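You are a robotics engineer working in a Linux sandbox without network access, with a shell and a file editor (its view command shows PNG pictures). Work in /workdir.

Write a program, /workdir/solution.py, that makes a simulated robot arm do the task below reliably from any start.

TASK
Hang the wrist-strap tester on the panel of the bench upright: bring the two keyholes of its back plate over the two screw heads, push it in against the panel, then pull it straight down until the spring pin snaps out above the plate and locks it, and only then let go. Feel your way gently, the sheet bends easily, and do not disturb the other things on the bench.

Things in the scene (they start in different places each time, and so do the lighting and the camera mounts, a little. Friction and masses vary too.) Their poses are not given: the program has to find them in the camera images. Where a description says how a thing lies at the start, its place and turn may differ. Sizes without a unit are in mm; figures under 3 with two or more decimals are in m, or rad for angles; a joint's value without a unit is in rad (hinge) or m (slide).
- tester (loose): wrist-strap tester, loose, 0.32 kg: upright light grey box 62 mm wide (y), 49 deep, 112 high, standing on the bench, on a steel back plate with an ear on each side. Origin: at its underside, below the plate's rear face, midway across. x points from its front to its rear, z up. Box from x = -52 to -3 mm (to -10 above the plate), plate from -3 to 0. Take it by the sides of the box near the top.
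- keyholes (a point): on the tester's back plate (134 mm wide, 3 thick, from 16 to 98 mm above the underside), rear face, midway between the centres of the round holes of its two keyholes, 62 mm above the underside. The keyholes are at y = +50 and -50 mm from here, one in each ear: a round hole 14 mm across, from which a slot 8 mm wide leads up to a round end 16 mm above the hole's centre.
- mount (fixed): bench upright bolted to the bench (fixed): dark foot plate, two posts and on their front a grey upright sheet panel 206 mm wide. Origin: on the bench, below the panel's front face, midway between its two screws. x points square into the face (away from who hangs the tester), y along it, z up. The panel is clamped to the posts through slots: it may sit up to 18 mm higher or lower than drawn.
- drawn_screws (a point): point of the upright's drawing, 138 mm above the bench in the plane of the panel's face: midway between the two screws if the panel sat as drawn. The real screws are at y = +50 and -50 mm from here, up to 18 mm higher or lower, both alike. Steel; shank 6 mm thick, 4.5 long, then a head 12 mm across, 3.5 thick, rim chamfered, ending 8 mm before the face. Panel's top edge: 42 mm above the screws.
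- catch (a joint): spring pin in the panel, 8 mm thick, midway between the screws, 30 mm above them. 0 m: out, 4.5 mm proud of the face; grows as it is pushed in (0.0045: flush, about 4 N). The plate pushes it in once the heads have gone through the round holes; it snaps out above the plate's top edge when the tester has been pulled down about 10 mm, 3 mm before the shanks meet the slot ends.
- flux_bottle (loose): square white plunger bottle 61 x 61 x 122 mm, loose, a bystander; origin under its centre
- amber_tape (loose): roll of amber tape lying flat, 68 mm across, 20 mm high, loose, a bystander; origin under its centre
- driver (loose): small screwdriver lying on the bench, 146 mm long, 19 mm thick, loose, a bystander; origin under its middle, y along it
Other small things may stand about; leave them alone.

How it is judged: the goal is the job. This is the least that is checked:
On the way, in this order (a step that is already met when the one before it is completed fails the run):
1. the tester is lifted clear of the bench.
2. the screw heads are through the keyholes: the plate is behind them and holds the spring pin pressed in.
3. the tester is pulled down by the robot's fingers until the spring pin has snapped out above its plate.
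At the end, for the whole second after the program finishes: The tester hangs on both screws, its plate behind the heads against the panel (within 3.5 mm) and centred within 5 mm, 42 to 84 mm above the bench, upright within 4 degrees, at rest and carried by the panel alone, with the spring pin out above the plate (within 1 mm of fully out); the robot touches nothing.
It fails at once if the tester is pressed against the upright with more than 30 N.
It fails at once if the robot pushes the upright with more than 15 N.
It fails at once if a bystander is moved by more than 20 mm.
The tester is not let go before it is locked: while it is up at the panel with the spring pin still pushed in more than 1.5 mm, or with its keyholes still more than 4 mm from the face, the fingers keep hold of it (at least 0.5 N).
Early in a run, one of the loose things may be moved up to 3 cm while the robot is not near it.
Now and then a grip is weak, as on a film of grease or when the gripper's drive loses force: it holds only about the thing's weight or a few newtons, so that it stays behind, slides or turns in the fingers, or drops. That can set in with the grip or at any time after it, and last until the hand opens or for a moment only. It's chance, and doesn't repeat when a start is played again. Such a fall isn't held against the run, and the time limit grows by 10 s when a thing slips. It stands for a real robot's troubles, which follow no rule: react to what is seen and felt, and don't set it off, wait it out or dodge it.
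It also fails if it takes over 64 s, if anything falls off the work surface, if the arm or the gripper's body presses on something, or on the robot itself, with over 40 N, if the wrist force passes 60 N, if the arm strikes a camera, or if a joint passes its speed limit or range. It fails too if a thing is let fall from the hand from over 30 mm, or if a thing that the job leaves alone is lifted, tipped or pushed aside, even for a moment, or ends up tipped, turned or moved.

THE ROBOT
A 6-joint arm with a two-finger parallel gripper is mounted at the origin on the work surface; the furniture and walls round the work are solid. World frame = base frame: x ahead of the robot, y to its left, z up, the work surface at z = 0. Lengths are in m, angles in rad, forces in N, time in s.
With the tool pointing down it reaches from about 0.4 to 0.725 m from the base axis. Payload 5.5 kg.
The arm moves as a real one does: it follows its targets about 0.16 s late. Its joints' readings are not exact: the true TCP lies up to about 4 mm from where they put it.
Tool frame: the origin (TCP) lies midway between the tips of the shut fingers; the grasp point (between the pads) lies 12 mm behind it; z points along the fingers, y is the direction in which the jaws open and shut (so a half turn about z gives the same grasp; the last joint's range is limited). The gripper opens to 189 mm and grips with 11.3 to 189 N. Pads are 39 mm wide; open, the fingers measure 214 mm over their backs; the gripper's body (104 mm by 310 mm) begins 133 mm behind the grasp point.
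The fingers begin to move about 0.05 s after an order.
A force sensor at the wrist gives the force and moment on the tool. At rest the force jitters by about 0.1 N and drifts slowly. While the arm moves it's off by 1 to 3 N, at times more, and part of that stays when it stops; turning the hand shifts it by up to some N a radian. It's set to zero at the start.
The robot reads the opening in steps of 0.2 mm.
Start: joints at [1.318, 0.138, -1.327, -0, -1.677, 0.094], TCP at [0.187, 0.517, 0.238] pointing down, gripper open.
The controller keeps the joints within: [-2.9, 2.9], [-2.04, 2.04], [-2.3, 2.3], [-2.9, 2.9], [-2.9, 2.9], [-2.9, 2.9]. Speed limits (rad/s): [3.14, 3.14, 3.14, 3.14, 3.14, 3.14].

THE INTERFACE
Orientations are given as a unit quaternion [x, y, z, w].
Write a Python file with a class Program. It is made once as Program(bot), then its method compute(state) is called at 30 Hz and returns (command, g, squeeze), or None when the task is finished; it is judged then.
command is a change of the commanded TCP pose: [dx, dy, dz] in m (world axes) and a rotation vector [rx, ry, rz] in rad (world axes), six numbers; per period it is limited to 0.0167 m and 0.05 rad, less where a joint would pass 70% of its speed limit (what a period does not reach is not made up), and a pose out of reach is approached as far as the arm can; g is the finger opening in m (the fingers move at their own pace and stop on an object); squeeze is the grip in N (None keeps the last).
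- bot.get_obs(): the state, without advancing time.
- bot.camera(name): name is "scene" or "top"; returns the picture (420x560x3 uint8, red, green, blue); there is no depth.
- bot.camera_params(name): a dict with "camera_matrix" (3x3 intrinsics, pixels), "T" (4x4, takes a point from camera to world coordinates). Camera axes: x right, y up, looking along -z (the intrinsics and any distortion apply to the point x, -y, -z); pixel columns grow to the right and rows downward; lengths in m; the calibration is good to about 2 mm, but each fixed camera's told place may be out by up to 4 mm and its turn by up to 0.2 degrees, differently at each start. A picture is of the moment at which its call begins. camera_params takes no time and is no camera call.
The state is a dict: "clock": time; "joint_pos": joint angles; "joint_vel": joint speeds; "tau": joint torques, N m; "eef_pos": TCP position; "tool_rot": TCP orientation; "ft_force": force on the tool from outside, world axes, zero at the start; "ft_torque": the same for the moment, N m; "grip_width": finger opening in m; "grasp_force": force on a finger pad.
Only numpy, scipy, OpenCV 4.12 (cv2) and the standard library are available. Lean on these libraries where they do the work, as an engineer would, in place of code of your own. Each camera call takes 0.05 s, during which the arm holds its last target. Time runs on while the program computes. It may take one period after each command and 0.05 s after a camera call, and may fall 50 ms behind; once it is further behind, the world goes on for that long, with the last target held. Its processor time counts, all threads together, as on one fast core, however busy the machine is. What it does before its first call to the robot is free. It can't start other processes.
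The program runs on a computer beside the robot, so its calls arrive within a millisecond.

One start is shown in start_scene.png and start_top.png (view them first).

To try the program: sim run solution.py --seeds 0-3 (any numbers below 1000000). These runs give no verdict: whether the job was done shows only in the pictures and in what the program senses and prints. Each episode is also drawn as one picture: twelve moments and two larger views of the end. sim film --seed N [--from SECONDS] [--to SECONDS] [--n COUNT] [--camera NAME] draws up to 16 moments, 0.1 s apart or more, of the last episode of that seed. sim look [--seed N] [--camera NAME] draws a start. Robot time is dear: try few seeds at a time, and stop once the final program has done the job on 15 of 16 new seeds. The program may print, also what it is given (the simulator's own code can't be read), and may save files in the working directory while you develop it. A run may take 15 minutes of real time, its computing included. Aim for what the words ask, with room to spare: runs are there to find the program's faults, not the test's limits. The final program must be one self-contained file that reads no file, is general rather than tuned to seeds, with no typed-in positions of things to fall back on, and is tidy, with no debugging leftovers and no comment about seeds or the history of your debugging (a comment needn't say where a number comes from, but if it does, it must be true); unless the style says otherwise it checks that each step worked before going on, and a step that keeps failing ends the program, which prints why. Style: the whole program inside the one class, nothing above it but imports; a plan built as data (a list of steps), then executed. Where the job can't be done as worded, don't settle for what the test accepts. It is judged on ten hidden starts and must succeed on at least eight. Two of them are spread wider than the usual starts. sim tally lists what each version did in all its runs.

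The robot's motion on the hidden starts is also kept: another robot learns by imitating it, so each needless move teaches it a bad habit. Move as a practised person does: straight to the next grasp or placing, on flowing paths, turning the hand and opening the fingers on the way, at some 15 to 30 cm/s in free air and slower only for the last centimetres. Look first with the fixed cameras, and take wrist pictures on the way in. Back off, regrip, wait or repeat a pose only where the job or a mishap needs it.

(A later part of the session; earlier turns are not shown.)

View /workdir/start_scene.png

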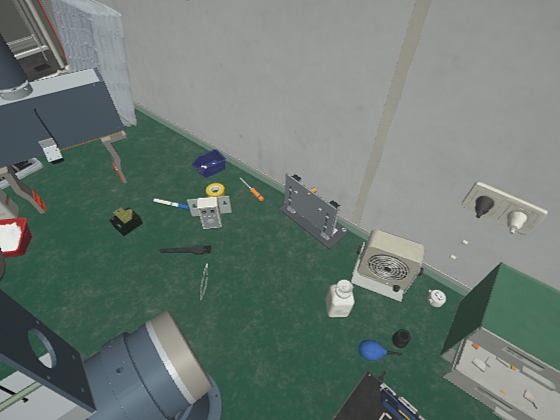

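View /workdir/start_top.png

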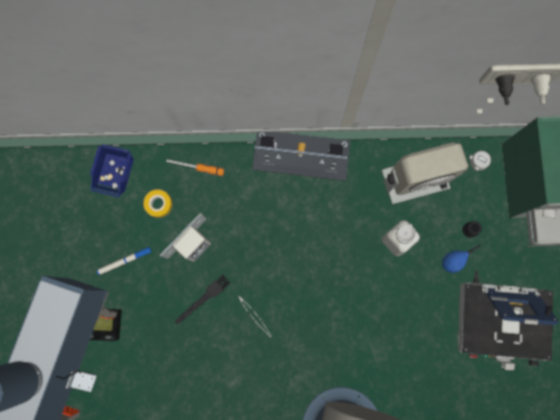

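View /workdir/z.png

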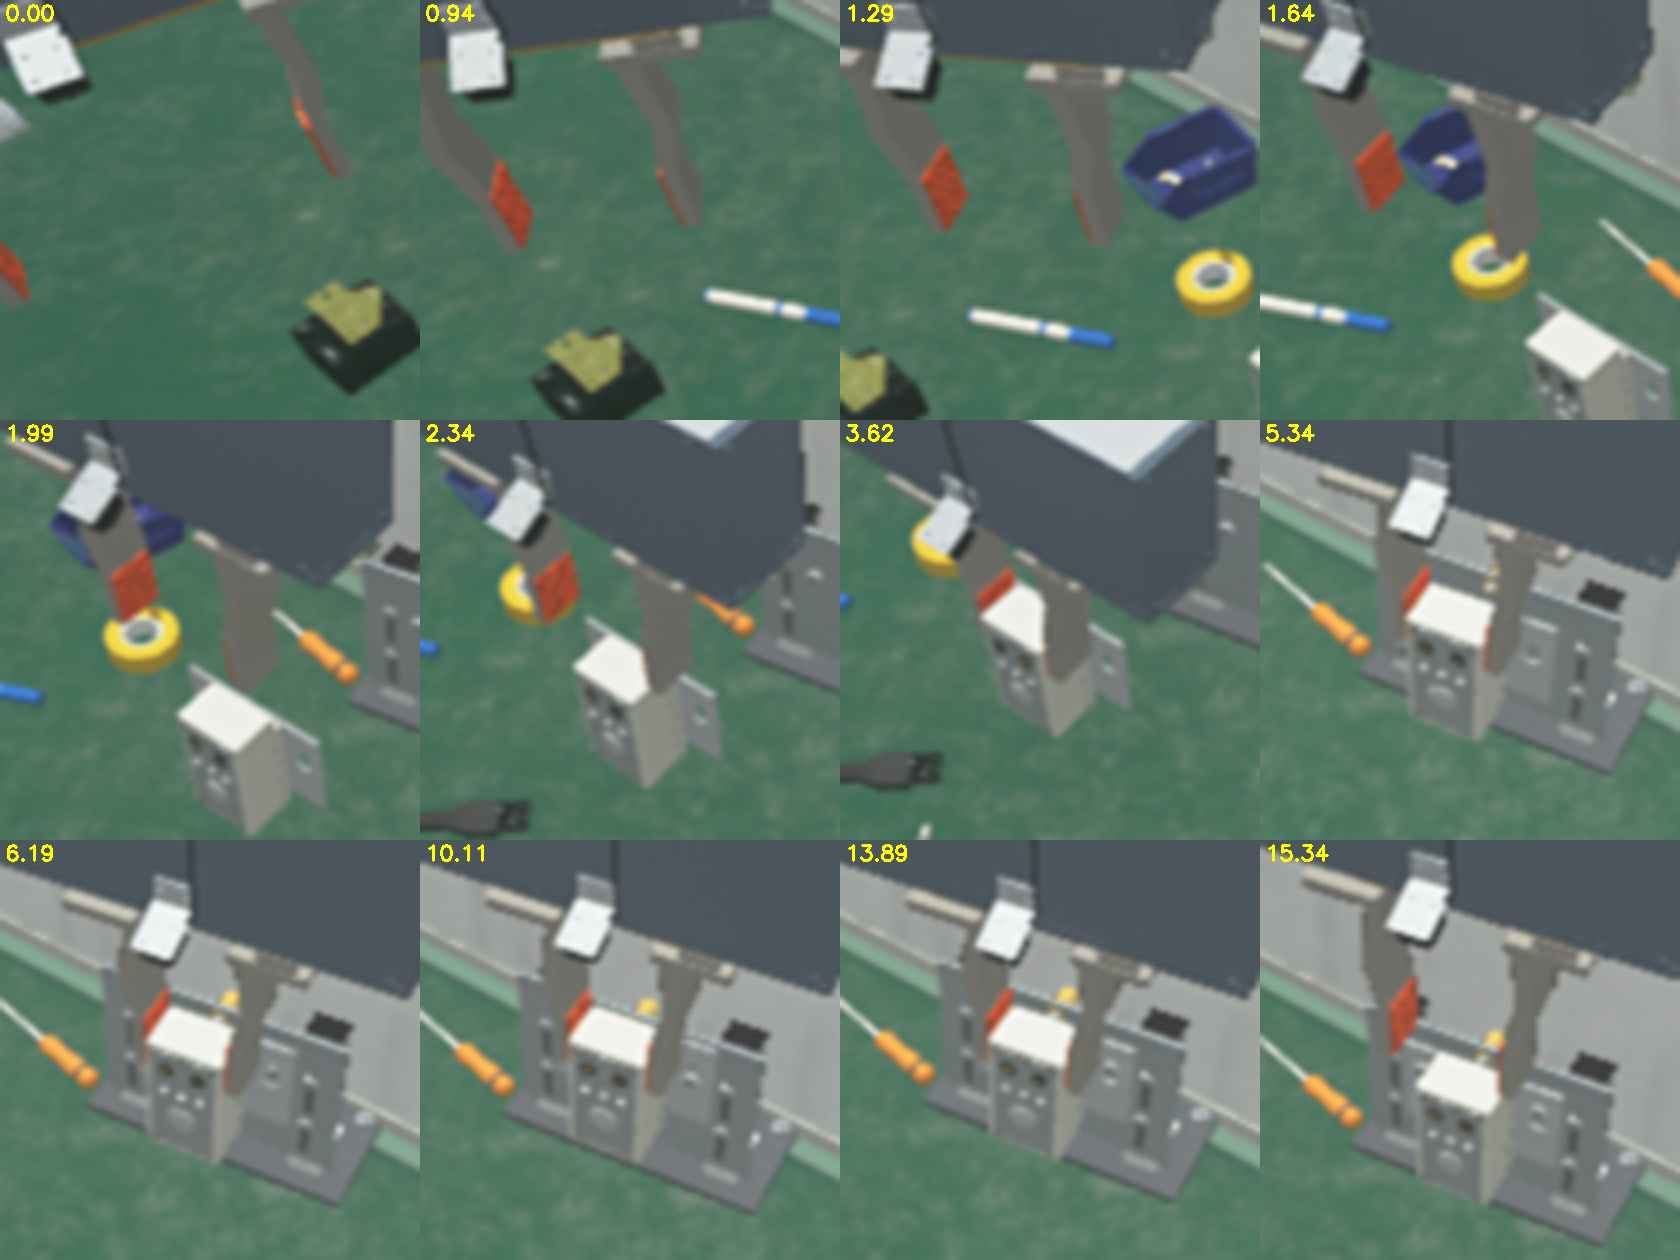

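```bash
cd /workdir; sim film --seed 1 --from 3.3 --to 3.8 --n 4 --camera scene; python3 - <<'E'
import pickle,numpy as np
from scipy.optimize import least_squares
from scipy.spatial.transform import Rotation as R
np.set_printoptions(precision=4,suppress=True,linewidth=200)
L=pickle.load(open('runs/r0.pkl','rb'))['log']+pickle.load(open('runs/r1.pkl','rb'))['log']
q=np.array([l['joint_pos'] for l in L]);p=np.array([l['eef_pos'] for l in L])
def fk(q,a):
    r=lambda ax,v:R.from_euler(ax,v)
    R1=r('z',q[:,0]);R2=R1*r('y',q[:,1]);R3=R2*r('y',-q[:,2]);R4=R3*r('z',q[:,3]);R5=R4*r('y',-q[:,4]);R6=R5*r('z',q[:,5])
    return R1.apply([0,a[4],a[0]])+R2.apply([a[5],0,a[1]])+R3.apply([a[6],0,a[2]])+R5.apply([0,0,a[3]])
s=least_squares(lambda a:(fk(q,a)-p).ravel(),[.2,.6,.5,.3,0,0,0]);print(s.x,np.abs(s.fun).max())
for l in L[::6][:78]: print('%.2f'%l['clock'],l['joint_pos'],l['tau'].round(1))
E
```

```text
picture: /workdir/pics/part_0_1.png
[ 0.2935  0.3725  0.4994  0.4768 -0.0514 -0.     -0.    ] 4.9119305672057356e-05
0.00 [ 1.3176  0.138  -1.3278  0.0001 -1.6767  0.0936] [  0.  -70.3  44.3  -2.6   0.    0. ]
0.38 [ 1.3145  0.1376 -1.3278  0.0001 -1.6767  0.0961] [-15.8 -79.8  36.9  -2.7   0.2   0.8]
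0.57 [ 1.2757  0.1314 -1.331   0.0001 -1.6767  0.1267] [-16.6 -78.6  20.3  -2.9   1.6   0.8]
0.78 [ 1.1956  0.1198 -1.3443  0.0001 -1.6767  0.1884] [-15.9 -78.7  20.7  -3.    3.4   0.8]
1.02 [ 1.0571  0.099  -1.3667  0.     -1.6754  0.2963] [ -1.3 -74.7  21.5  -3.1   4.    0.5]
1.23 [ 0.9531  0.0827 -1.3841  0.0001 -1.6739  0.3757] [-15.5 -76.2  20.5  -3.2   3.5   0.9]
1.48 [ 0.8142  0.0604 -1.4131  0.0001 -1.6668  0.4742] [-15.9 -72.8  18.   -3.4   4.1   0.8]
1.73 [ 0.689   0.0397 -1.4724  0.0001 -1.6283  0.5539] [ -3.  -72.7  23.3  -3.6   3.7   0.6]
1.93 [ 0.628   0.0306 -1.5257  0.0001 -1.5837  0.5891] [ -9.1 -68.8  17.9  -3.7   4.6   0.6]
2.17 [ 0.5956  0.0288 -1.5996  0.0001 -1.511   0.6069] [ -9.6 -46.2  18.2  -4.3   4.7   0.6]
2.42 [ 0.5939  0.0352 -1.6669  0.0001 -1.4341  0.6083] [-10.9 -26.7  24.2  -4.6   3.2   0.7]
2.62 [ 0.5938  0.0466 -1.7016  0.0001 -1.3906  0.6084] [-10.9 -24.8  20.9  -5.4   3.9   0.6]
2.83 [ 0.5937  0.056  -1.7248  0.0001 -1.3598  0.6084] [-10.8 -27.   22.4  -6.2   3.5   0.6]
3.02 [ 0.5937  0.0583 -1.73    0.0001 -1.3525  0.6084] [-10.9 -25.1  21.   -7.    3.7   0.7]
3.23 [ 0.5936  0.0585 -1.7303  0.     -1.3517  0.6085] [-10.3 -23.6  20.2  -7.6   3.7   0.6]
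3.42 [ 0.5936  0.0585 -1.7303 -0.     -1.3517  0.6085] [ -9.9 -22.3  19.5  -8.2   3.7   0.6]
3.62 [ 0.5936  0.0585 -1.7303  0.     -1.3517  0.6085] [ -9.5 -21.   18.7  -8.9   3.7   0.6]
3.88 [ 0.5935  0.0586 -1.7303  0.     -1.3517  0.6085] [ -9.4 -42.9  43.2  -9.1  -4.6   0.6]
4.08 [ 0.5925  0.0557 -1.7165  0.     -1.3797  0.6085] [-14.2 -76.3  75.1  -9.6  -4.   -0.9]
4.28 [ 0.562   0.0519 -1.6647  0.     -1.4265  0.5606] [-16.7 -22.6  73.4 -10.   -3.9  -1. ]
4.47 [ 0.4877  0.0734 -1.5997  0.     -1.4652  0.4473] [-14.8 -21.6  71.1  -9.9  -3.4  -1. ]
4.67 [ 0.3974  0.1215 -1.536  -0.     -1.4807  0.3078] [-11.1 -28.9  72.   -9.7  -3.7  -0.8]
4.88 [ 0.326   0.1706 -1.4806 -0.     -1.4873  0.1955] [ -7.6 -37.   70.8  -9.6  -3.9  -0.7]
5.08 [ 0.2961  0.1949 -1.4533 -0.     -1.4909  0.1469] [ -8.3 -38.6  69.9  -9.7  -3.8  -0.6]
5.28 [ 0.293   0.1996 -1.4486  0.     -1.4919  0.1397] [-10.7 -36.8  70.4  -9.9  -3.7  -0.6]
5.53 [ 0.2926  0.2016 -1.4468  0.     -1.4923  0.1386] [-11.5 -33.9  71.6 -10.1  -3.5  -0.6]
5.72 [ 0.2888  0.2168 -1.4294  0.     -1.4945  0.135 ] [-11.1 -36.6  71.4 -10.4  -3.7  -0.7]
5.92 [ 0.2851  0.232  -1.412   0.     -1.4968  0.1316] [-10.5 -40.4  70.1 -10.6  -3.8  -0.7]
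6.12 [ 0.2847  0.234  -1.4095  0.     -1.4973  0.131 ] [-10.9 -38.8  70.4 -10.8  -3.7  -0.6]
6.38 [ 0.2847  0.2341 -1.4093 -0.0009 -1.4974  0.131 ] [-10.5 -38.7  70.4  -9.   -3.7  -0.6]
6.58 [ 0.2847  0.2341 -1.4093 -0.0009 -1.4974  0.131 ] [ -7.7 -40.5  70.6  -8.   -4.   -0.4]
6.78 [ 0.2847  0.2341 -1.4093 -0.0009 -1.4974  0.131 ] [ -4.8 -42.4  70.7  -7.   -4.4  -0.1]
6.97 [ 0.2847  0.2341 -1.4093 -0.0009 -1.498   0.131 ] [ -2.1 -44.1  70.9  -6.   -3.6   0.1]
7.17 [ 0.2847  0.2341 -1.4093 -0.0009 -1.498   0.131 ] [  0.3 -38.5  72.8  -5.   -3.7   0.3]
7.38 [ 0.2847  0.2358 -1.4064 -0.0009 -1.498   0.131 ] [  1.7 -38.7  70.5  -4.   -4.1   0.5]
7.58 [ 0.2847  0.2385 -1.4037 -0.0009 -1.4988  0.131 ] [  2.6 -38.9  70.6  -3.   -3.6   0.6]
7.78 [ 0.2847  0.241  -1.4008 -0.0009 -1.499   0.131 ] [  2.6 -39.1  70.6  -2.   -3.7   0.6]
7.97 [ 0.2847  0.2435 -1.3979 -0.0009 -1.4994  0.131 ] [  2.  -39.2  70.6  -1.   -3.7   0.5]
8.18 [ 0.2847  0.2459 -1.3951 -0.0009 -1.4998  0.131 ] [  0.6 -39.4  70.6  -0.   -3.6   0.4]
8.38 [ 0.2847  0.2484 -1.3921 -0.0009 -1.5003  0.131 ] [ -1.5 -39.5  70.5   1.   -3.7   0.2]
8.57 [ 0.2847  0.2508 -1.3892 -0.0009 -1.5007  0.131 ] [ -4.3 -39.6  70.6   2.   -3.7   0. ]
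8.78 [ 0.2847  0.2533 -1.3865 -0.0009 -1.5016  0.131 ] [ -7.8 -40.   71.3   3.   -3.   -0.3]
8.97 [ 0.2847  0.2558 -1.3835 -0.0009 -1.502   0.131 ] [-12.1 -40.3  71.7   4.   -2.7  -0.7]
9.18 [ 0.284   0.2582 -1.3806 -0.0005 -1.5024  0.1302] [-10.6 -40.4  71.9   3.7  -2.5  -0.7]
9.38 [ 0.2834  0.2607 -1.3776  0.     -1.5028  0.1297] [-11.3 -40.5  72.1   3.3  -2.3  -0.6]
9.57 [ 0.2831  0.2631 -1.3747  0.0001 -1.5036  0.1295] [-11.3 -40.7  72.9   3.1  -1.4  -0.7]
9.78 [ 0.2829  0.2656 -1.3722  0.0001 -1.5054  0.1296] [-11.3 -41.2  74.5   3.    0.4  -0.8]
9.97 [ 0.2828  0.2665 -1.3712  0.0001 -1.5061  0.1296] [-11.3 -41.1  74.9   3.    0.9  -0.8]
10.22 [ 0.2828  0.2666 -1.3711  0.0001 -1.5062  0.1296] [-11.3 -40.9  74.5   3.1   1.   -0.8]
10.43 [ 0.2828  0.2667 -1.3711  0.0001 -1.5062  0.1296] [-11.3 -40.8  67.8   3.    3.1  -0.8]
10.62 [ 0.2828  0.2669 -1.3711  0.0001 -1.5062  0.1296] [-11.3 -40.8  59.8   3.1   5.9  -0.8]
10.82 [ 0.2828  0.2671 -1.3711  0.0001 -1.5061  0.1296] [-11.3 -40.8  51.7   3.    8.3  -0.8]
11.03 [ 0.2828  0.2673 -1.3711  0.0001 -1.5059  0.1297] [-11.3 -40.9  43.7   3.   10.8  -0.8]
11.22 [ 0.2828  0.2675 -1.3712  0.0001 -1.5057  0.1297] [-11.3 -41.   35.7   3.   13.2  -0.8]
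11.43 [ 0.2828  0.2677 -1.3712  0.0001 -1.5055  0.1298] [-11.3 -41.2  27.7   3.1  15.6  -0.8]
11.62 [ 0.2828  0.2678 -1.3733  0.0001 -1.5033  0.1298] [-11.3 -38.6  31.5   3.1  14.9  -0.8]
11.82 [ 0.2828  0.2678 -1.3751  0.0001 -1.5013  0.1298] [-11.3 -39.9  30.9   3.1  15.1  -0.8]
12.03 [ 0.2828  0.2684 -1.3769  0.0001 -1.4992  0.1298] [-11.3 -41.2  31.5   3.1  14.9  -0.8]
12.22 [ 0.2828  0.2687 -1.3786  0.0001 -1.4972  0.1298] [-11.3 -41.2  31.5   3.1  14.9  -0.8]
12.43 [ 0.2828  0.2689 -1.3804  0.0001 -1.4952  0.1298] [-11.3 -41.4  31.6   3.1  14.9  -0.8]
12.62 [ 0.2828  0.2692 -1.3822  0.0001 -1.4932  0.1298] [-11.3 -41.4  31.6   3.1  14.9  -0.8]
12.82 [ 0.2828  0.2694 -1.3839  0.0001 -1.4913  0.1298] [-11.3 -41.4  31.6   3.1  14.9  -0.8]
13.03 [ 0.2828  0.2699 -1.3859  0.0001 -1.4889  0.1298] [-11.3 -42.8  32.3   3.1  14.5  -0.8]
13.22 [ 0.2828  0.2699 -1.3874  0.0001 -1.4873  0.1298] [-11.3 -40.   31.6   3.1  15.   -0.8]
13.43 [ 0.2828  0.2699 -1.3892  0.0001 -1.4854  0.1298] [-11.3 -37.7  31.7   3.1  15.1  -0.8]
13.62 [ 0.2828  0.2704 -1.3907  0.0001 -1.4835  0.1298] [-11.3 -41.8  31.8   3.   14.9  -0.8]
13.82 [ 0.2828  0.2705 -1.391   0.0001 -1.4832  0.1298] [-11.3 -41.5  31.7   3.1  14.9  -0.8]
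14.07 [ 0.2828  0.2705 -1.3909  0.     -1.4747  0.1291] [-11.3 -41.6  29.    3.    2.4  -0.7]
14.28 [ 0.2828  0.2705 -1.3942  0.     -1.4722  0.1291] [-11.3 -42.   21.5   2.8   3.7  -0.7]
14.47 [ 0.2828  0.2705 -1.3972  0.     -1.4712  0.1284] [-10.8 -55.9  24.4   2.7   0.6  -0.3]
14.68 [ 0.2828  0.2641 -1.3971  0.     -1.4865  0.1283] [ -5.  -95.6  74.8   2.6  -4.3   0.2]
14.88 [ 0.2828  0.2398 -1.3748  0.     -1.5307  0.1299] [  7.7 -86.5  69.5   2.3  -4.2   0.7]
15.07 [ 0.2842  0.2184 -1.3474  0.     -1.5757  0.1322] [ 10.9 -81.4  67.4   2.1  -3.5   0.7]
15.28 [ 0.2864  0.2097 -1.3342  0.     -1.5967  0.1332] [ 10.7 -81.7  67.3   1.9  -3.4   0.6]
0.35 [ 1.3176  0.138  -1.3278  0.0001 -1.6767  0.0936] [ -5.3 -77.9  43.5  -2.6   0.1  -0.1]
0.55 [ 1.3073  0.1354 -1.3278  0.0001 -1.6767  0.0889] [-14.7 -79.7  21.6  -2.8   0.7  -0.7]
0.75 [ 1.2667  0.1268 -1.337   0.0001 -1.6767  0.0703] [-14.8 -79.   20.8  -3.    2.6  -0.7]
0.95 [ 1.1989  0.1129 -1.3531  0.0001 -1.6762  0.0402] [-14.6 -78.2  20.6  -3.    3.6  -0.7]
```

View /workdir/pics/part_0_1.png

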